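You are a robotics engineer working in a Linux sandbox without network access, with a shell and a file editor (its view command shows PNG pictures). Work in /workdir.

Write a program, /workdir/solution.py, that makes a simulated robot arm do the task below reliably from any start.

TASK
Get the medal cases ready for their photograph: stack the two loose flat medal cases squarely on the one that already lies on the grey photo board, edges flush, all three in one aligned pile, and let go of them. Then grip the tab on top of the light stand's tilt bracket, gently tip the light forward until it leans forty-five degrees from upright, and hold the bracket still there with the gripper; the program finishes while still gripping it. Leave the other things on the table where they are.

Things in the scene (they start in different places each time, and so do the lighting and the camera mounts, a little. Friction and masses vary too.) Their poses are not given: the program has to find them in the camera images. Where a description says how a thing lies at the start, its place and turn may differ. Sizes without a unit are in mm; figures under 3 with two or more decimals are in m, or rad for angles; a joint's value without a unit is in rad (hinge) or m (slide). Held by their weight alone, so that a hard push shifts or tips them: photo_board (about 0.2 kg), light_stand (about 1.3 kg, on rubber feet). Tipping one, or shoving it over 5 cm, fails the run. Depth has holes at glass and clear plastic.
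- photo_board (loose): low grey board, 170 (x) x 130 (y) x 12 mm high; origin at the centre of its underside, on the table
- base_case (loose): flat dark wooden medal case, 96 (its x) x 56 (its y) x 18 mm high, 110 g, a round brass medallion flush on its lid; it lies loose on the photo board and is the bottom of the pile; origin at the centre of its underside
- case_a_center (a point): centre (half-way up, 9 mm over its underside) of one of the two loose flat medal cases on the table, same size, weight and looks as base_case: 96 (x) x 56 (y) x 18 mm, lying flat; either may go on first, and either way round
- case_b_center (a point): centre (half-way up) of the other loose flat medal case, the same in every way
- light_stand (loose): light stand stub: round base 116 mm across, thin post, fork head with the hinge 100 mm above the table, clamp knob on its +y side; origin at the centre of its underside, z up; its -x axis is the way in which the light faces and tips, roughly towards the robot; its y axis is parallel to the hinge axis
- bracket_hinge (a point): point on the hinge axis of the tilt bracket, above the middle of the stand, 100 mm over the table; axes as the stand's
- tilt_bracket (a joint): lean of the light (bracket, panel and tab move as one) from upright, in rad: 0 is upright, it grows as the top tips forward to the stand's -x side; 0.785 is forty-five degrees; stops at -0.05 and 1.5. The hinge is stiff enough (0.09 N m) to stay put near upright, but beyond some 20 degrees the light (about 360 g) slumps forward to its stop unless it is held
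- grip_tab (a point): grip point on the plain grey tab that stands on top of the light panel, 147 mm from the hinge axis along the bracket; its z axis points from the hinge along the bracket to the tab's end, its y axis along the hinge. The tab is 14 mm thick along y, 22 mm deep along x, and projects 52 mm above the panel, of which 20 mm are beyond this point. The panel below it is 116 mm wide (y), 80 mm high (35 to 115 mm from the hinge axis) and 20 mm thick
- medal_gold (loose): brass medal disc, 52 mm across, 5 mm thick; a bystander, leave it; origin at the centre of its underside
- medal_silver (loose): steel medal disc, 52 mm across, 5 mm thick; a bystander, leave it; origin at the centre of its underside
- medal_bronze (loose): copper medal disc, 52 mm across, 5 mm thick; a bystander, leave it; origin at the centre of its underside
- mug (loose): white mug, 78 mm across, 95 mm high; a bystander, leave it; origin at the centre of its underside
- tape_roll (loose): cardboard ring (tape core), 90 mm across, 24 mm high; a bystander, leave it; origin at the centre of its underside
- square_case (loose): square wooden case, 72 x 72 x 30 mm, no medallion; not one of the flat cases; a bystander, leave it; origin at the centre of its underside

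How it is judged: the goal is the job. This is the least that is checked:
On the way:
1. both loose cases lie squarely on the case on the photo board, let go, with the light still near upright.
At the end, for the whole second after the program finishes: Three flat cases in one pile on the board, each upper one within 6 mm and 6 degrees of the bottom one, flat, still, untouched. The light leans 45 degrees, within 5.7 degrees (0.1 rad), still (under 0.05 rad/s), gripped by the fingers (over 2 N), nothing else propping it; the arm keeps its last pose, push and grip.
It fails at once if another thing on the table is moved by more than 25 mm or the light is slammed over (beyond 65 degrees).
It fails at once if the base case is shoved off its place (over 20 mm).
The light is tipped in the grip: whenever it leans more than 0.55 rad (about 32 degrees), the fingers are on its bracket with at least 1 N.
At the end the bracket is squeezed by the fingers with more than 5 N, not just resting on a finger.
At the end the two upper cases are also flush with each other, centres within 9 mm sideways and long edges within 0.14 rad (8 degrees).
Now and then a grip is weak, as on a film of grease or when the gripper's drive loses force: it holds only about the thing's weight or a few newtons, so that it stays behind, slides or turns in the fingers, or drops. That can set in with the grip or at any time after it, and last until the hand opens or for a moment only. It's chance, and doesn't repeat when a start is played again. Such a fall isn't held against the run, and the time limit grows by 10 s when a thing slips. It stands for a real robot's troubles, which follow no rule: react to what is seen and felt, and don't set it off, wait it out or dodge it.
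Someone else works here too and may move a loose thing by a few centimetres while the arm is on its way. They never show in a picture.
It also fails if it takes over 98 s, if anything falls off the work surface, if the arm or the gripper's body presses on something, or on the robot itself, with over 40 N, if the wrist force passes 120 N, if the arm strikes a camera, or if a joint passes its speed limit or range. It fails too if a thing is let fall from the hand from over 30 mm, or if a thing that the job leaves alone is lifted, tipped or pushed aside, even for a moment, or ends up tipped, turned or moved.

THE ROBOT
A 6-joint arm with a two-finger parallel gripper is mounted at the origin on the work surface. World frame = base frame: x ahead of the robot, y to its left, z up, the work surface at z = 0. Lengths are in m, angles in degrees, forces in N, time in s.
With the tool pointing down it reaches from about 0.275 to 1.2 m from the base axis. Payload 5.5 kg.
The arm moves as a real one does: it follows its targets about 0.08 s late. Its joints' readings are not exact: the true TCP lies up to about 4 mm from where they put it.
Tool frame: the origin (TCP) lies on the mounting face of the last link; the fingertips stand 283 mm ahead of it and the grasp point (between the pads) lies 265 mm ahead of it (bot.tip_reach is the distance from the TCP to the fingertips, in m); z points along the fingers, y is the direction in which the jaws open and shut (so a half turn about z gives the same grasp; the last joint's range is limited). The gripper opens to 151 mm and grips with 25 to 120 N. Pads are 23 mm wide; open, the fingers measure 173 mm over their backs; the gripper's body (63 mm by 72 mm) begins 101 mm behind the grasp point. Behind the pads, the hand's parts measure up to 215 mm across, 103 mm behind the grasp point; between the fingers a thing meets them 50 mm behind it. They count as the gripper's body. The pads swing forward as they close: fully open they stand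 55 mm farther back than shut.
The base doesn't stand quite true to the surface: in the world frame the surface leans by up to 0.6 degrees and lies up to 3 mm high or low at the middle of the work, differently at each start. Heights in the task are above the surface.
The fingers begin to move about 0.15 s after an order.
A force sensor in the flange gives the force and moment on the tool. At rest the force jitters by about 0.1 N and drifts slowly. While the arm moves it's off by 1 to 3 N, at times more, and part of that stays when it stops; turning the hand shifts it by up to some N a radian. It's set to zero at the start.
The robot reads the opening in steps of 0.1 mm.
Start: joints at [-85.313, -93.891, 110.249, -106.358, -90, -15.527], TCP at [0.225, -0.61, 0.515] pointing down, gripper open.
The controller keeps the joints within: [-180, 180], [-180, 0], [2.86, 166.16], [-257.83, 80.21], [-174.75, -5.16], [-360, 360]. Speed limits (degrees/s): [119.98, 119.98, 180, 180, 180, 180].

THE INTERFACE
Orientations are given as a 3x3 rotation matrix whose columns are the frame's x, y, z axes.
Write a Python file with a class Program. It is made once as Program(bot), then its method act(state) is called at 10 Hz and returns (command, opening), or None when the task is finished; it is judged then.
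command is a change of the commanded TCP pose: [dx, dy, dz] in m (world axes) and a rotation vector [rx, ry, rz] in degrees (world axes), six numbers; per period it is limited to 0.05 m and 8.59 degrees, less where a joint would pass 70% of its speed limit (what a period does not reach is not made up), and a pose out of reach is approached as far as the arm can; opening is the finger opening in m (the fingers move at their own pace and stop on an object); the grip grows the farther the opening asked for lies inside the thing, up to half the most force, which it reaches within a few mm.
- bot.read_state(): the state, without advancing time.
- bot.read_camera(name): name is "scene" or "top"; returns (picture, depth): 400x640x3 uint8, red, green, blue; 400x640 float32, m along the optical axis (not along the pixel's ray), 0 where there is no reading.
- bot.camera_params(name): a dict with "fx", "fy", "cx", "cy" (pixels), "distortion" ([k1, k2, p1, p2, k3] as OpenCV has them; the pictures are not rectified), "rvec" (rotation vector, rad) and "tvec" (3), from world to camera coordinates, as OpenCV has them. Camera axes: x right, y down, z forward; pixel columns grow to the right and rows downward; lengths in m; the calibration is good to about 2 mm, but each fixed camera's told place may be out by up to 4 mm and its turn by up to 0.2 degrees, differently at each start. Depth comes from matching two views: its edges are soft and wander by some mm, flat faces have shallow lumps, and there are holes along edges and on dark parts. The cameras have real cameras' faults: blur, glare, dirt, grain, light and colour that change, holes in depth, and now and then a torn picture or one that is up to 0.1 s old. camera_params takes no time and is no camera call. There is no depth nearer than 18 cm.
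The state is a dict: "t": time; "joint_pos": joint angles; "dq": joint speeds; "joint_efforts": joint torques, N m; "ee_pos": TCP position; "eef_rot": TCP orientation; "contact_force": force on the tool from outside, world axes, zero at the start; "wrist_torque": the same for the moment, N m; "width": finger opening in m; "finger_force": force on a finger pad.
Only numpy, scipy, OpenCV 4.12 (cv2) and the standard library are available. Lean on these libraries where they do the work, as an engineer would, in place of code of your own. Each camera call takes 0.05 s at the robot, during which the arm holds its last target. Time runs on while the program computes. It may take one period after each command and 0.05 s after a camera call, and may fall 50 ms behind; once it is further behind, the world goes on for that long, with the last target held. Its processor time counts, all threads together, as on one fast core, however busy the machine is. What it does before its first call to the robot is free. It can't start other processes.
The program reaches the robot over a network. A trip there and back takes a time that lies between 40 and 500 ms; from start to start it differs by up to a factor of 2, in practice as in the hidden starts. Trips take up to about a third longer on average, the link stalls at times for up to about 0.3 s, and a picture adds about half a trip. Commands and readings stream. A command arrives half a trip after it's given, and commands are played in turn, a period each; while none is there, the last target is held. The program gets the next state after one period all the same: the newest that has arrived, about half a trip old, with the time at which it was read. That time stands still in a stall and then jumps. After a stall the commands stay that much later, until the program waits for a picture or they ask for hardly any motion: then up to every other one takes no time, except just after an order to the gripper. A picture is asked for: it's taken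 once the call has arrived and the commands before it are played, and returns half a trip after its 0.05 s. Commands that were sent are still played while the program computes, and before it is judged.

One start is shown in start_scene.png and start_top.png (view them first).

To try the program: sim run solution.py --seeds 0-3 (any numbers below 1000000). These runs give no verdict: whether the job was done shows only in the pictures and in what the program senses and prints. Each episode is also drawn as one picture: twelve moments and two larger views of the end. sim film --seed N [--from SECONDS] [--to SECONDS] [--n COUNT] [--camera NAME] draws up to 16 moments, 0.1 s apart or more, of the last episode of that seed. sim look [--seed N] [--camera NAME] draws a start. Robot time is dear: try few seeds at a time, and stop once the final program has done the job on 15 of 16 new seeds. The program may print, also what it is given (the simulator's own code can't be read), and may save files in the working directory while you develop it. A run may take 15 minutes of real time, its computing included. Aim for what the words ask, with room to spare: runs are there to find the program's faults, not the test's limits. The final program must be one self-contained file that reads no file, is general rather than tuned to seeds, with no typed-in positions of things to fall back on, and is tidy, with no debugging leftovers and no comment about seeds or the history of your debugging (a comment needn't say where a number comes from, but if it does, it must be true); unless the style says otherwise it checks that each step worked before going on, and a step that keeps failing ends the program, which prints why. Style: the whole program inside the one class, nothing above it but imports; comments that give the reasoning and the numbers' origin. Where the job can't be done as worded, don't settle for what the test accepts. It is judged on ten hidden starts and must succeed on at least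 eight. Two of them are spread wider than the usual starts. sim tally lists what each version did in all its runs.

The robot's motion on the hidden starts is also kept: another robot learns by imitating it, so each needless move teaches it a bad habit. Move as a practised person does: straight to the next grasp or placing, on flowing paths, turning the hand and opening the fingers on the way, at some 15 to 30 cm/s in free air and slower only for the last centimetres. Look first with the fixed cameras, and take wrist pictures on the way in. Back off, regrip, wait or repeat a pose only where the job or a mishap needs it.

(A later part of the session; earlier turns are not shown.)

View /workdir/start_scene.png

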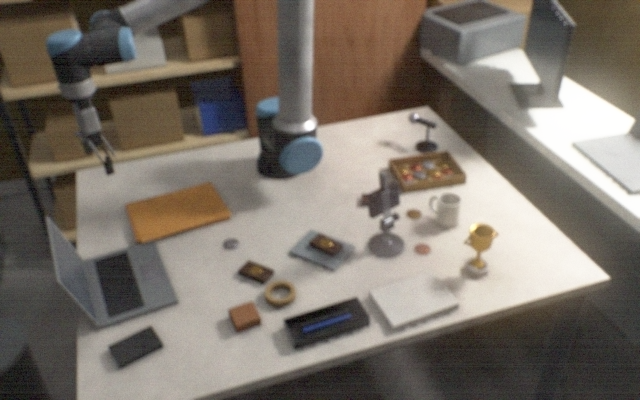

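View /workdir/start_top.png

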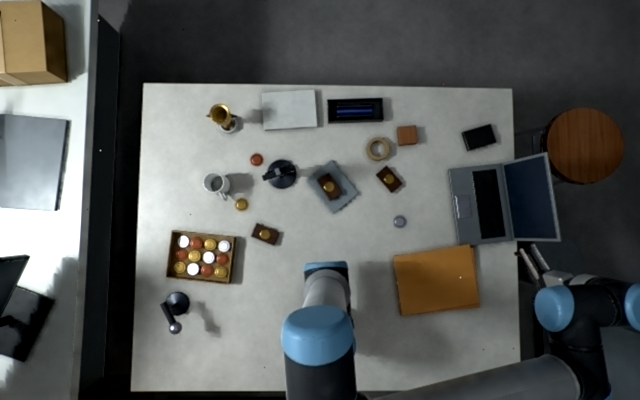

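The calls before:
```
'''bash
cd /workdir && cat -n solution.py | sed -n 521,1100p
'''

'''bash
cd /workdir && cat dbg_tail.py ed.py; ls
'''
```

```text
   521	        controls = [first[:3], [*(first[:2] + 0.12 * span + side), height],
   522	                    [*(first[:2] + 0.88 * span + side), height], last[:3]]
   523	        u = np.linspace(0, 1, 25)[:, None]
   524	        points = np.hstack([(1 - u) ** 3, 3 * u * (1 - u) ** 2, 3 * u * u * (1 - u), u ** 3]) @ controls
   525	        turned = np.minimum(u / 0.8, 1)  # the turn is over before the way is
   526	        angles = first[3:] + turned * turned * (3 - 2 * turned) * (last[3:] - first[3:])
   527	        return self.rounded([self.pose, *np.hstack([points, angles]), goal])
   528	
   529	    def obstacles(self):
   530	        spheres = np.vstack([self.clutter, self.light_spheres()])
   531	        return cKDTree(spheres[:, :3]), spheres[:, 3]
   532	
   533	    def clearances(self, obstacles, poses, opening, carrying=False):
   534	        """The hand's distance from the obstacles in each of the poses."""
   535	        tree, radii = obstacles
   536	        spheres = np.vstack([self.hand_spheres(pose, opening, carrying) for pose in poses])
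   537	        distance, nearest = tree.query(spheres[:, :3])
   538	        return (distance - spheres[:, 3] - radii[nearest]).reshape(len(poses), -1).min(1)
   539	
   540	    def shaft_clearance(self, obstacles, pose, opening, carrying=False):
   541	        """The least clearance on a straight descent to the pose."""
   542	        return self.clearances(obstacles, pose + np.outer((0, 0.025, 0.05), np.eye(5)[2]), opening, carrying).min()
   543	
   544	    def path_test(self, goal, carrying, room):
   545	        """A test that a path keeps `room` from the tall things, or near its ends what those allow."""
   546	        obstacles = self.obstacles()
   547	        opening = self.grip_width() if carrying else self.opening
   548	        ends = [(end[:2], self.shaft_clearance(obstacles, end, opening, carrying)) for end in (self.pose, goal)]
   549	        # Pointing down, the arm reaches no nearer to its axis than 0.275 m.
   550	        nearest = min(0.297, np.hypot(*goal[:2]), np.hypot(*self.pose[:2])) - 0.002
   551	
   552	        def is_clear(path):
   553	            poses = path[::6]
   554	            wanted = np.min([gap - 0.004 + 4 * room * np.hypot(*(poses[:, :2] - end).T) for end, gap in ends], 0)
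   555	            return (np.hypot(*path[:, :2].T).min() > nearest
   556	                    and (self.clearances(obstacles, poses, opening, carrying) > np.minimum(wanted, room)).all())
   557	        return is_clear
   558	
   559	    def routes(self, goal, carrying):
   560	        """Clear paths to the goal, the most direct first, and their test. They are only tight
   561	        if there is no roomy one."""
   562	        shapes = itertools.product((0, 0.05, -0.05, 0.1, -0.1, 0.16, -0.16, 0.23, -0.23, 0.32, -0.32),
   563	                                   (0, 0.03, 0.07, 0.14, 0.36))
   564	        shapes = sorted(shapes, key=lambda shape: abs(shape[0]) + 1.5 * shape[1])
   565	        for room in (0.025, 0.008):
   566	            is_clear = self.path_test(goal, carrying, room)
   567	            clear = filter(is_clear, (self.curve(goal, *shape) for shape in shapes))
   568	            first = next(clear, None)
   569	            if first is not None:
   570	                return itertools.chain([first], clear), is_clear
   571	        return [], None
   572	
   573	    def route(self, goal, carrying=False):
   574	        for path in self.routes(goal, carrying)[0]:
   575	            return path
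   576	        raise self.Failure("there is no clear path for the hand")
   577	
   578	    def go_to_viewpoint(self, goal, needs, carrying=False, opening=None):
   579	        """Heads for the goal and stops at the last point of the way from which each set of points
   580	        in `needs` is seen: the later the look, the less can be moved unseen."""
   581	        stop = self.case_lost if carrying else None
   582	        best, best_cost = None, np.inf
   583	        paths, is_clear = self.routes(goal, carrying)
   584	        for path in itertools.islice(paths, 12):
   585	            length = self.distances(path)[-1]
   586	            for index in range(len(path) - 1, -1, -7):
   587	                # A look from farther than 12 cm is worth a detour to avoid.
   588	                early = np.linalg.norm((path[index] - goal)[:3])
   589	                cost = length + 0.1 * early + 1.5 * max(0, early - 0.12)
   590	                if cost > best_cost:
   591	                    break
   592	                way = path[:index + 1].copy()
   593	                turned, turn = way[-1, 3] - self.pose[3], goal[3] - self.pose[3]
   594	                if carrying and abs(turned) > 0.3 * abs(turn):
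   595	                    # A held case is measured best once it has its final turn.
   596	                    way[:, 3] = self.pose[3] + (way[:, 3] - self.pose[3]) * turn / turned
   597	                if self.can_see(way[-1], needs, carrying) and is_clear(way):
   598	                    best, best_cost = way, cost
   599	                    break
   600	            if best_cost < length + 0.02:
   601	                break
   602	        if best is None:
   603	            yield from self.step_aside(goal, needs, carrying, stop=stop)
   604	        else:
   605	            yield from self.follow(best, stop=stop, opening=opening)
   606	        self.opening = opening or self.opening
   607	
   608	    def step_aside(self, near, needs, carrying=False, cameras=("top", "scene"), stop=None):
   609	        """Goes to the place closest to `near` from which the cameras see what is needed."""
   610	        obstacles = self.obstacles()
   611	        height = max(self.pile[-1][2] + 0.08, near[2])
   612	        spots = [np.r_[near[:2] + radius * self.rotation(angle)[:2, 0], height, near[3:]]
   613	                 for radius in np.arange(0, 0.6, 0.06)
   614	                 for angle in np.linspace(0, 2 * np.pi, 12 if radius else 1, endpoint=False)]
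   615	        spots.sort(key=lambda spot: np.hypot(*(spot - near)[:2]) + 0.5 * np.hypot(*(spot - self.pose)[:2]))
   616	        for spot in spots:
   617	            if (0.32 < np.hypot(*spot[:2]) < 0.9 and spot[0] > 0.1
   618	                    and self.can_see(spot, needs, carrying, cameras)
   619	                    and self.shaft_clearance(obstacles, spot, self.opening, carrying) > 0.03):
   620	                for path in self.routes(spot, carrying)[0]:
   621	                    yield from self.follow(path, stop=stop)
   622	                    return
   623	        raise self.Failure("the hand cannot get out of the cameras' way")
   624	
   625	    # ------------------------------------------------------------------ bulk, as spheres (x, y, z, r)
   626	
   627	    def hand_spheres(self, pose, opening, carrying=False):
   628	        """Fingers, knuckles and body after the task's sizes; heights are above the grasp point."""
   629	        half, back = opening / 2, self.pad_retreat(opening)
   630	        pairs = [(half + 0.005, back - 0.008, 0.013), (half + 0.005, back + 0.01, 0.013),
   631	                 (half + 0.007, back + 0.028, 0.015), (half + 0.016, back + 0.048, 0.018),
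   632	                 (half + 0.008, back + 0.078, 0.02), (half / 2 + 0.018, 0.12, 0.025), (0.022, 0.15, 0.03)]
   633	        spheres = [(0, sign * y, z, r) for y, z, r in pairs for sign in (1, -1)]
   634	        spheres += [(0, 0, z, 0.042) for z in (0.14, 0.18, 0.22, 0.26)]
   635	        if carrying:
   636	            spheres += [(*((b, a) if self.by_ends else (a, b)), -0.01, 0.018)
   637	                        for a in (-0.036, 0, 0.036) for b in (-0.016, 0.016)]
   638	        spheres = np.array(spheres)
   639	        spheres[:, :3] = spheres[:, :3] @ self.rotation(*pose[3:]).T + pose[:3] - [*self.bias, 0]
   640	        return spheres
   641	
   642	    def arm_spheres(self, pose):
   643	        """The links, elbow up. The lengths are a UR10e's, which match the start pose in the task."""
   644	        up = self.rotation(*pose[3:])[:, 2]
   645	        flange = pose[:3] + self.GRASP_REACH * up
   646	        wrist = flange + 0.117 * up
   647	        heading = np.arctan2(wrist[1], wrist[0]) - np.arcsin(min(1, 0.174 / np.hypot(*wrist[:2])))
   648	        ahead, left, zenith = self.rotation(heading).T
   649	        inward = np.cross(up, left)
   650	        knuckle = wrist + 0.120 * inward / np.linalg.norm(inward)
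   651	        shoulder = 0.181 * zenith
   652	        reach = knuckle - 0.174 * left - shoulder
   653	        span = np.linalg.norm(reach)
   654	        rise = (np.arctan2(reach[2], reach @ ahead)
   655	                + np.arccos(np.clip((0.613 ** 2 + span ** 2 - 0.571 ** 2) / (2 * 0.613 * span), -1, 1)))
   656	        elbow = shoulder + 0.613 * (np.cos(rise) * ahead + np.sin(rise) * zenith)
   657	        links = [(flange, wrist + 0.02 * up, 0.05, 4), (wrist, knuckle + 0.2 * (knuckle - wrist), 0.052, 5),
   658	                 (knuckle, knuckle - 0.16 * left, 0.06, 4),
   659	                 (knuckle - 0.135 * left, elbow + 0.039 * left, 0.06, 11),
   660	                 (elbow, elbow + 0.2 * left, 0.085, 4),
   661	                 (elbow + 0.176 * left, shoulder + 0.176 * left, 0.08, 9),
   662	                 (shoulder + 0.2 * left, shoulder, 0.11, 3), (shoulder, 0 * zenith, 0.11, 3)]
   663	        return np.vstack([np.linspace([*a, r], [*b, r], count) for a, b, r, count in links])
   664	
   665	    def light_spheres(self):
   666	        x, y, yaw, lean = self.light
   667	        foot = np.array([x, y, self.floor(self.light)])
   668	        bracket = [(-0.003, v, z) for v in np.linspace(-0.05, 0.05, 7) for z in np.linspace(0.043, 0.107, 5)]
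   669	        bracket += [(0, 0, z) for z in (0.02, 0.125, 0.142, 0.158)]
   670	        stand = [(0, 0, z) for z in (0.03, 0.05, 0.07)]
   671	        stand += [(0, v, z) for v in (-0.015, 0.015, 0.04) for z in (0.085, 0.105)]
   672	        centres = np.vstack([bracket @ self.rotation(yaw, -lean).T + [0, 0, self.HINGE_HEIGHT],
   673	                             stand @ self.rotation(yaw).T]) + foot
   674	        return np.c_[centres, np.full(len(centres), 0.014)]
   675	
   676	    def case_points(self, case, margin=0.0):
   677	        """A grid of 3 x 3 points over a case's lid."""
   678	        grid = np.array(list(itertools.product((-1, 0, 1), (-1, 0, 1), (0,))))
   679	        return (grid * np.add((*self.CASE_HALF, 0), margin)) @ self.rotation(case[3]).T + case[:3]
   680	
   681	    def blocked(self, camera, pixels, spheres, margin):
   682	        """Which pixels lie within `margin` pixels of a sphere's image."""
   683	        centres = self.project(camera, spheres[:, :3])
   684	        radii = camera.focal * spheres[:, 3] / ((spheres[:, :3] - camera.centre) @ camera.turn[2]) + margin
   685	        near = (np.abs(centres - pixels.mean(0)) < np.ptp(pixels, axis=0) + radii[:, None]).all(1)
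   686	        return (((pixels[:, None] - centres[near]) ** 2).sum(2) < radii[near] ** 2).any(1)
   687	
   688	    def can_see(self, pose, needs, carrying, cameras=("top", "scene")):
   689	        """With the hand here, is each set of points in view, and a held case clear of the others?"""
   690	        opening = self.grip_width() if carrying else self.opening
   691	        still = np.vstack([self.clutter, self.light_spheres()])
   692	        robot = np.vstack([self.hand_spheres(pose, opening, carrying), self.arm_spheres(pose)])
   693	        # Where only the top camera will do, moving the hand cannot help against the still things.
   694	        spheres = np.vstack([robot, still]) if len(cameras) > 1 else robot
   695	        for points in needs:
   696	            if all(self.blocked(camera, self.project(camera, points), spheres, 3).sum() > 1
   697	                   for camera in map(self.cameras.get, cameras)):
   698	                return False
   699	        if not carrying:
   700	            return True
   701	        scene = self.cameras["scene"]
   702	        held = np.r_[pose[:2] - self.bias, pose[2] - 0.01, pose[3] + self.by_ends * np.pi / 2]
   703	        others = np.vstack([self.case_points(case, -0.012) for case in self.pile + self.loose + self.backdrop.cases])
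   704	        spheres = np.vstack([still, np.c_[others - [0, 0, 0.009], np.full(len(others), 0.018)]])
   705	        return not self.blocked(scene, self.project(scene, self.case_points(held, 0.004)), spheres, 5).any()
   706	
   707	    # ------------------------------------------------------------------ cameras
   708	
   709	    def make_camera(self, name):
   710	        told = self.bot.camera_params(name)
   711	        turn = cv2.Rodrigues(np.asarray(told["rvec"], float))[0]
   712	        matrix = np.array([[told["fx"], 0, told["cx"]], [0, told["fy"], told["cy"]], [0, 0, 1]])
   713	        distortion = np.asarray(told["distortion"], float)
   714	        pixels = np.dstack(np.meshgrid(np.arange(640.0), np.arange(400.0)))
   715	        flat = cv2.undistortPoints(pixels.reshape(-1, 1, 2), matrix, distortion).reshape(400, 640, 2)
   716	        # `warp` is the registration: a map point is seen as if shifted by (x, y, 1) . warp.
   717	        return SimpleNamespace(name=name, turn=turn, centre=-turn.T @ told["tvec"], matrix=matrix,
   718	                               focal=told["fx"], distortion=distortion, warp=np.zeros((3, 3)),
   719	                               rays=(np.dstack([flat, np.ones((400, 640))]) @ turn).astype(np.float32))
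   720	
   721	    @staticmethod
   722	    def project(camera, points):
   723	        """Pixels of map points. The distortion is radial only, and this runs in the fits' inner loop."""
   724	        local = (points + points[:, :2] @ camera.warp[:2] + camera.warp[2] - camera.centre) @ camera.turn.T
   725	        flat = local[:, :2] / local[:, 2:]
   726	        r2 = (flat * flat).sum(1, keepdims=True)
   727	        k1, k2 = camera.distortion[:2]
   728	        return flat * (1 + r2 * (k1 + r2 * k2)) * camera.focal + camera.matrix[:2, 2]
   729	
   730	    def look(self, track=True):
   731	        """Pictures from both cameras, with the robot's own image marked."""
   732	        # The scene picture comes second: by then the arm, which follows late, has come to rest.
   733	        pictures = {name: self.bot.read_camera(name) for name in self.cameras}
   734	        self.state = self.bot.read_state()
   735	        robot = np.vstack([self.hand_spheres(self.pose, self.state["width"]), self.arm_spheres(self.pose)])
   736	        views = {}
   737	        for name, (picture, depth) in pictures.items():
   738	            camera = self.cameras[name]
   739	            points = camera.rays * depth[..., None] + camera.centre.astype(np.float32)
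   740	            if self.table is None:
   741	                self.level_table(camera, points)
   742	                points = camera.rays * depth[..., None] + camera.centre.astype(np.float32)
< truncated lines 223-360 >
...us * np.sin(angles), np.full(20, z)]
   881	
   882	    @staticmethod
   883	    def pixel_grid(low, high):
   884	        return np.dstack(np.meshgrid(np.arange(low[0], high[0]), np.arange(low[1], high[1]))).reshape(-1, 2)
   885	
   886	    def inside(self, camera, parts, pixels):
   887	        """For each convex part, how many pixels deep each pixel lies inside its outline."""
   888	        depths = []
   889	        for part in parts:
   890	            corners = self.project(camera, part)
   891	            hull = corners[cv2.convexHull(corners.astype(np.float32), returnPoints=False)[:, 0]]
   892	            edges = np.concatenate([hull[1:], hull[:1]]) - hull
   893	            normals = edges[:, ::-1] * [-1, 1] / np.hypot(*edges.T)[:, None]
   894	            depths.append((normals @ pixels.T - (normals * hull).sum(1)[:, None]).min(0))
   895	        return np.array(depths)
   896	
   897	    def patch(self, view, parts, spheres):
   898	        """The unhidden pixels on and just around the parts, or None if too many are hidden."""
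   899	        band = 4.5
   900	        corners = self.project(view.camera, np.vstack(parts))
   901	        low = np.maximum(np.floor(corners.min(0) - band), 0).astype(int)
   902	        high = np.minimum(corners.max(0) + band + 1, (640, 400)).astype(int)
   903	        if (high - low).min() < 10:
   904	            return None
   905	        grid = self.pixel_grid(low, high)
   906	        used = self.inside(view.camera, parts, grid).max(0) > -band
   907	        count = used.sum()
   908	        used &= ~self.blocked(view.camera, grid, spheres, 1.5 * self.BLUR[view.camera.name])
   909	        if used.sum() < 0.65 * count:
   910	            return None
   911	        window = np.s_[low[1]:high[1], low[0]:high[0]]
   912	        return SimpleNamespace(camera=view.camera, window=window, image=view.colour[window], grid=grid.astype(float),
   913	                               used=used, seen=view.colour[window].reshape(-1, 3)[used], ground=0.0,
   914	                               weight=np.ones(used.sum()), slopes=((grid[used] - grid.mean(0)) / 20).T)
   915	
   916	    def guess_ground(self, patch, parts):
   917	        """What lies behind the parts, carried inwards from the pixels around their outline."""
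   918	        depth = self.inside(patch.camera, parts, patch.grid).max(0).reshape(patch.image.shape[:2])
   919	        known = (depth < -1 - self.BLUR[patch.camera.name]).astype(np.float32)
   920	        sums = np.dstack([patch.image * known[..., None], known])
   921	        sums = cv2.GaussianBlur(sums, (0, 0), 1.2) + 1e-3 * cv2.GaussianBlur(sums, (0, 0), 5) + 1e-7 * sums.mean((0, 1))
   922	        sums = sums.reshape(-1, 4)[patch.used]
   923	        return sums[:, :3] / sums[:, 3:]
   924	
   925	    def fit(self, patches, draw, start, spread, bright=()):
   926	        """Fits the parameters x of `draw(x, camera name)`, convex parts from front to back, to patches.
   927	
   928	        `spread` is how far x may be from `start`; `bright` lists the parts that the ground does not
   929	        bleed over. The colours of the parts and of the ground (on top of `patch.ground`) are solved
   930	        for, so lighting does not matter. A second round gives less weight to glints and dirt.
   931	        """
   932	        def residuals(scaled):
   933	            errors = [scaled]
   934	            for patch in patches:
   935	                name = patch.camera.name
   936	                depth = self.inside(patch.camera, draw(start + scaled * spread, name), patch.grid) - self.BLEED[name]
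   937	                depth[list(bright)] += self.BLEED[name]
   938	                # Parts hide each other while still sharp; only then is the drawing blurred.
   939	                cover = np.maximum.accumulate(np.clip(depth + 0.5, 0, 1)).T.reshape(*patch.image.shape[:2], -1)
   940	                cover = cv2.GaussianBlur(cover.astype(float, order="C"), (0, 0), self.BLUR[name])
   941	                cover = cover.reshape(len(patch.grid), -1)[patch.used].T
   942	                free = 1 - cover[-1]
   943	                basis = np.vstack([np.diff(cover, axis=0, prepend=0), free, free * patch.slopes])
   944	                seen = patch.seen - free[:, None] * patch.ground
   945	                weighted = basis * patch.weight
   946	                patch.colours = np.linalg.solve(weighted @ basis.T + 0.01 * np.eye(len(basis)), weighted @ seen)
   947	                patch.cover, patch.error = cover, seen - basis.T @ patch.colours
   948	                errors.append((patch.error * np.sqrt(patch.weight)[:, None]).ravel() / 0.05)
   949	            return np.concatenate(errors)
   950	
   951	        scaled = np.zeros(len(start))
   952	        for _ in range(2):
   953	            scaled = least_squares(residuals, scaled, method="lm", x_scale=1.0, ftol=3e-3, xtol=1e-3,
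   954	                                   max_nfev=8 * (len(start) + 1)).x
   955	            residuals(scaled)
   956	            for patch in patches:
   957	                squares = (patch.error ** 2).sum(1)
   958	                patch.weight = 1 / (1 + squares / (6 * np.median(squares)))
   959	        return start + scaled * spread
   960	
   961	    def search_cases(self, view, low, high, height, count):
   962	        """Likely case poses: template matching on the picture laid flat at this height over the table."""
   963	        cell, half = 0.004, 17
   964	        plan = np.dstack(np.meshgrid(np.arange(low[0], high[0], cell), np.arange(low[1], high[1], cell)))
   965	        points = np.dstack([plan, plan @ self.table[:2] + self.table[2] + height])
   966	        pixels = self.project(view.camera, points.reshape(-1, 3)).reshape(plan.shape).astype(np.float32)
   967	        # Warmth, brightness and height. The scene camera's depth is too lumpy to show a case.
   968	        relief = 15.0 if view.camera.name == "top" else 0.0
   969	        heights = np.where(view.valid, np.clip(view.height, height - 0.03, height + 0.02), height)
   970	        layers = np.dstack([view.colour[..., 0], view.colour[..., 2], relief * heights]).astype(np.float32)
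   971	        flat = cv2.remap(layers, pixels, None, cv2.INTER_LINEAR)
   972	        x, y = np.meshgrid(*[np.arange(-half, half + 1) * cell] * 2)
   973	        medallion = ndtr((self.MEDALLION_RADIUS - np.hypot(x, y)) / 0.003)
   974	        yaws, scores = np.arange(10) * np.pi / 10, []
   975	        for yaw in yaws:
   976	            along, across = x * np.cos(yaw) + y * np.sin(yaw), y * np.cos(yaw) - x * np.sin(yaw)
   977	            lid = ndtr((self.CASE_HALF[0] - abs(along)) / 0.003) * ndtr((self.CASE_HALF[1] - abs(across)) / 0.003)
   978	            template = np.dstack([0.17 * lid + 0.35 * medallion, 0.17 * medallion - 0.25 * lid,
   979	                                  relief * self.CASE_HEIGHT * lid])
   980	            scores.append(cv2.matchTemplate(flat, template.astype(np.float32), cv2.TM_CCOEFF_NORMED))
   981	        best, turn = np.max(scores, 0), np.argmax(scores, 0)
   982	        for _ in range(count):
   983	            _, score, _, (column, row) = cv2.minMaxLoc(best)
   984	            if score < 0.5:
   985	                return
   986	            yield np.r_[points[row + half, column + half], yaws[turn[row, column]]]
   987	            cv2.circle(best, (column, row), 11, -1, -1)
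   988	
   989	    def case_parts(self, case):
   990	        """Medallion, lid and body of a case."""
   991	        body = self.box((*np.negative(self.CASE_HALF), -self.CASE_HEIGHT), (*self.CASE_HALF, 0))
   992	        turn = self.rotation(case[3]).T
   993	        return [shape @ turn + case[:3] for shape in (self.disc(self.MEDALLION_RADIUS, 0), body[1::2], body)]
   994	
   995	    def fit_case(self, view, guess, below=(), carrying=False):
   996	        """The pose of the case near `guess`, or None if the picture does not show one there."""
   997	        # From above, the cases below show only as slivers, and drawing those spoils the turn.
   998	        under = [self.case_parts(case)[2] for case in below[::-1] if view.camera.name == "scene"]
   999	
  1000	        def draw(x, _=None):
  1001	            parts = self.case_parts(np.array([x[0], x[1], guess[2], x[2]])) + under
  1002	            # The shadow is the lowest underside, swept along by the last two parameters.
  1003	            underside = parts[-1][::2]
  1004	            return parts + [np.vstack([underside, underside + [x[3], x[4], 0]])]
  1005	
  1006	        spheres = [view.robot, self.light_spheres(), self.clutter]
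  1007	        if carrying:
  1008	            spheres.append(self.hand_spheres(self.pose, self.grip_width(), True))
  1009	        start = np.array([guess[0], guess[1], guess[3], 0.002, -0.006])
  1010	        patch = self.patch(view, draw(start)[2:3], np.vstack(spheres))
  1011	        if patch is None:
  1012	            return None
  1013	        x = self.fit([patch], draw, start, np.array([0.02, 0.02, 0.3, 0.02, 0.02]), bright=(0,))
  1014	        # A case has a warm lid, a medallion that is yellower still, and little else on the lid.
  1015	        lid, contrast = patch.colours[1], patch.colours[0] - patch.colours[1]
  1016	        on_lid = patch.cover[1] > 0.9
  1017	        misfit = np.sqrt((patch.error[on_lid] ** 2).sum() / max(on_lid.sum(), 1)) / np.linalg.norm(contrast)
  1018	        self.quality = view.camera.name, contrast, lid, misfit
  1019	        if lid[0] < 0.02 or contrast[0] + 2 * contrast[1] < 0.08 or misfit > self.MISFIT[view.camera.name]:
  1020	            return None
  1021	        return np.array([x[0], x[1], guess[2] + self.floor(x) - self.floor(guess), x[2]])
  1022	
  1023	    def find_case(self, views, last, below=(), carrying=False, reach=0.07):
  1024	        """A case that was last seen at `last` and may have been moved, with the camera that shows it.
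  1025	
  1026	        It is always searched for first: a fit started at the old pose can lock on to the outline
  1027	        of the case underneath."""
  1028	        others = [case for case in self.pile[:1] + self.loose if np.hypot(*(case - last)[:2]) > 0.05]
  1029	        for name, view in views.items():
  1030	            hidden = self.blocked(view.camera, self.project(view.camera, self.case_points(last)), view.robot, 0)
  1031	            if hidden.sum() > 3:
  1032	                continue
  1033	            margin = reach + 0.07  # half a template
  1034	            for case in self.search_cases(view, last[:2] - margin, last[:2] + margin, last[2] - self.floor(last), 2):
  1035	                if any(np.hypot(*(case - other)[:2]) < 0.04 for other in others):
  1036	                    continue
  1037	                case[3] = last[3] + self.wrap(case[3] - last[3])
  1038	                for _ in range(3):
  1039	                    guess, case = case, self.fit_case(view, case, below, carrying)
  1040	                    if case is None:
  1041	                        break
  1042	                    # The patch was cut around the guess, so a fit that moved far is done again.
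  1043	                    if np.hypot(*(case - guess)[:2]) < 0.004 and abs(case[3] - guess[3]) < 0.1:
  1044	                        return case, name
  1045	        return None, None
  1046	
  1047	    def fit_held(self, view, guess):
  1048	        """Map x and y of the case in the hand, whose lid is at about `guess`; None if it is hidden."""
  1049	        turn = self.rotation(self.pose[3])
  1050	        yaw, half = self.pose[3] + self.by_ends * np.pi / 2, self.grip_width() / 2
  1051	        near = np.sign((view.camera.centre - guess) @ turn[:, 1])
  1052	
  1053	        def draw(x, _=None):
  1054	            # The fingers (23 mm by 11 mm) may be anywhere along the case and down its side.
  1055	            lid = np.array([x[0], x[1], guess[2]])
  1056	            front, back = (self.box((x[2] - 0.0115, side * (half - 0.001), x[3]),
  1057	                                    (x[2] + 0.0115, side * (half + 0.011), 0.06)) @ turn.T + lid
  1058	                           for side in (near, -near))
  1059	            return [front, *self.case_parts(np.r_[lid, yaw]), back]
  1060	
  1061	        x = np.array([guess[0], guess[1], 0, self.TIP_CLEARANCE - self.CASE_HEIGHT])
  1062	        for _ in range(2):
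  1063	            patch = self.patch(view, draw(x)[3:4], self.light_spheres())
  1064	            if patch is None:
  1065	                return None
  1066	            patch.ground = self.backdrop.colour[patch.window].reshape(-1, 3)[patch.used]
  1067	            x = self.fit([patch], draw, x, np.array([0.02, 0.02, 0.003, 0.002]), bright=(1,))
  1068	        return x[:2]
  1069	
  1070	    def locate_light(self, view, lean=0.08):
  1071	        """A rough pose from the top of the panel, which depth shows as a bar of some 102 x 22 mm."""
  1072	        band = view.valid & view.clear & (view.height > 0.185) & (view.height < 0.28) & self.in_reach(view.points, 0.95)
  1073	        count, labels, stats, _ = cv2.connectedComponentsWithStats(cv2.dilate(band.astype(np.uint8), np.ones((7, 7))))
  1074	        best, best_misfit = None, 0.03
  1075	        for label in np.flatnonzero(stats[1:, cv2.CC_STAT_AREA] > 200) + 1:
  1076	            bar = view.points[(labels == label) & band][:, :2].astype(float)
  1077	            variances, axes = np.linalg.eigh(np.cov(bar.T))
  1078	            thickness, length = np.sqrt(12 * variances)
  1079	            misfit = np.hypot(length - 0.102, thickness - 0.022)
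  1080	            if misfit < best_misfit:
  1081	                centre = bar.mean(0)
  1082	                back = axes[:, 0] * np.sign(axes[:, 0] @ centre)  # the light faces the robot
  1083	                best = np.r_[centre + back * (0.004 + 0.11 * np.sin(lean)), np.arctan2(back[1], back[0]), lean]
  1084	                best_misfit = misfit
  1085	        return best
  1086	
  1087	    def fit_light(self, views, guess, lean_only=False):
  1088	        """The light's pose from both pictures. Sizes that the task does not give were measured in
  1089	        the pictures: the panel's place 3 mm ahead of the tab, its face, the fork and the foot."""
  1090	        tab = self.box((-0.011, -0.007, 0.115), (0.011, 0.007, 0.167))
  1091	        panel = self.box((-0.013, -0.058, 0.035), (0.007, 0.058, 0.115))
  1092	        face = self.box((-0.015, -0.053, 0.040), (-0.013, 0.053, 0.110))
  1093	        strut = self.box((0.007, -0.013, 0), (0.011, 0.013, 0.110))
  1094	        foot = np.vstack([self.disc(0.058, 0.002), self.disc(0.058, 0.011)])
  1095	        fork = self.box((-0.014, -0.02, 0.075), (0.014, 0.02, 0.115))
  1096	        post = self.box((-0.008, -0.008, 0.015), (0.008, 0.008, 0.08))
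  1097	        shapes = {"top": ([tab, panel[1::2], face, panel], [foot]), "scene": ([tab, strut, panel], [fork, post, foot])}
  1098	        ground = self.floor(guess)
  1099	
  1100	        def draw(x, name):
```

```text

import pickle as _pk, time as _tm
np.set_printoptions(suppress=True,precision=2,linewidth=200)
_Base=Program;_K=np.array([1e3,1e3,1e3,57.3]);_KL=np.array([1e3,1e3,57.3,57.3])
class _Bot:
    def __init__(s,b,log): s.b=b;s.log=log;s.tip_reach=b.tip_reach
    def camera_params(s,n): return s.b.camera_params(n)
    def read_state(s): return s.b.read_state()
    def read_camera(s,n):
        r=s.b.read_camera(n)
        if len(s.log['pics'])<24: s.log['pics'].append((n,r,s.b.read_state(),s.p.pose.copy()))
        return r
class Program(_Base):
    def __init__(s,bot):
        s.log={'pics':[],'st':[],'cam':{n:bot.camera_params(n) for n in('top','scene')}}
        b=_Bot(bot,s.log);b.p=s;_Base.__init__(s,b);s.notes=[];s.fmax=np.zeros(3)
        s.id='%d'%(abs(s.log['cam']['top']['tvec'][0])*1e7%1e5)
    def act(s,st):
        try: r=_Base.act(s,st)
        except Exception:
            import traceback;print(traceback.format_exc());r=None
        s.log['st'].append((st,s.pose.copy(),s.opening))
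        if r is None:
            print('LOG',s.id,*s.notes,sep=' | ');print('end %.1f'%st['t'],'bias',s.bias*1e3,'ff %.0f'%st['finger_force'],'swing F',s.fmax.round(1),'light',(s.light*_KL).round(1))
            _pk.dump(s.log,open('logs/%s.pkl'%s.id,'wb'))
        return r
    def swing(s,u):
        g=_Base.swing(s,u)
        while True:
            try: m=next(g)
            except StopIteration as e: return e.value
            s.fmax=np.maximum(s.fmax,abs((s.state['contact_force']-s.rest_force)@s.rotation(s.light[2])));yield m
    def fit_light(s,v,g,lean_only=False):
        r=_Base.fit_light(s,v,g,lean_only)
        if lean_only: s.notes.append('lean -' if r is g else 'lean %.1f'%(r[3]*57.3))
        return r
    def go_to_viewpoint(s,goal,*a,**k):
        yield from _Base.go_to_viewpoint(s,goal,*a,**k);s.notes.append('vp%d'%(np.linalg.norm((s.pose-goal)[:3])*1e3))
    def fit_held(s,v,g):
        r=_Base.fit_held(s,v,g);s.notes.append('held %s'%(None if r is None else ((r-g[:2])*1e3).round(1)));return r
    def find_case(s,*a,**k):
        r=_Base.find_case(s,*a,**k);s.cam=r[1]
        if r[0] is None and s.backdrop: s.notes.append('NOTFOUND')
        return r
    def is_flush(s,c,rough=False):
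        d=c-s.pile[0];s.notes.append('FLUSH%s %s %.1f'%('(scene)'*rough,(d[:2]*1e3).round(1),s.wrap(d[3])*57.3));return _Base.is_flush(s,c,rough)
s=open('solution.py').read()
def R(a,b):
    global s
    assert s.count(a)==1,a;s=s.replace(a,b)
def B(a,b,new): R(s[s.index(a):s.index(b)],new)
def W(): open('solution.py','w').write(s)
c.py
cal_tail.py
data
dbg.py
dbg_tail.py
ed.py
fits.py
fx.py
g.py
hb.py
hb2.py
hb3.py
hb4.py
k.py
logs
logs1
logs2
ob.py
ob2.py
per.py
pics
probe.py
r0.py
r1.py
r2.py
r3.py
r4.py
r5.py
r6.py
show.py
sol_old.py
sol_x.py
solution.py
st.py
st2.py
st3.py
start_scene.png
start_top.png
v.py
```

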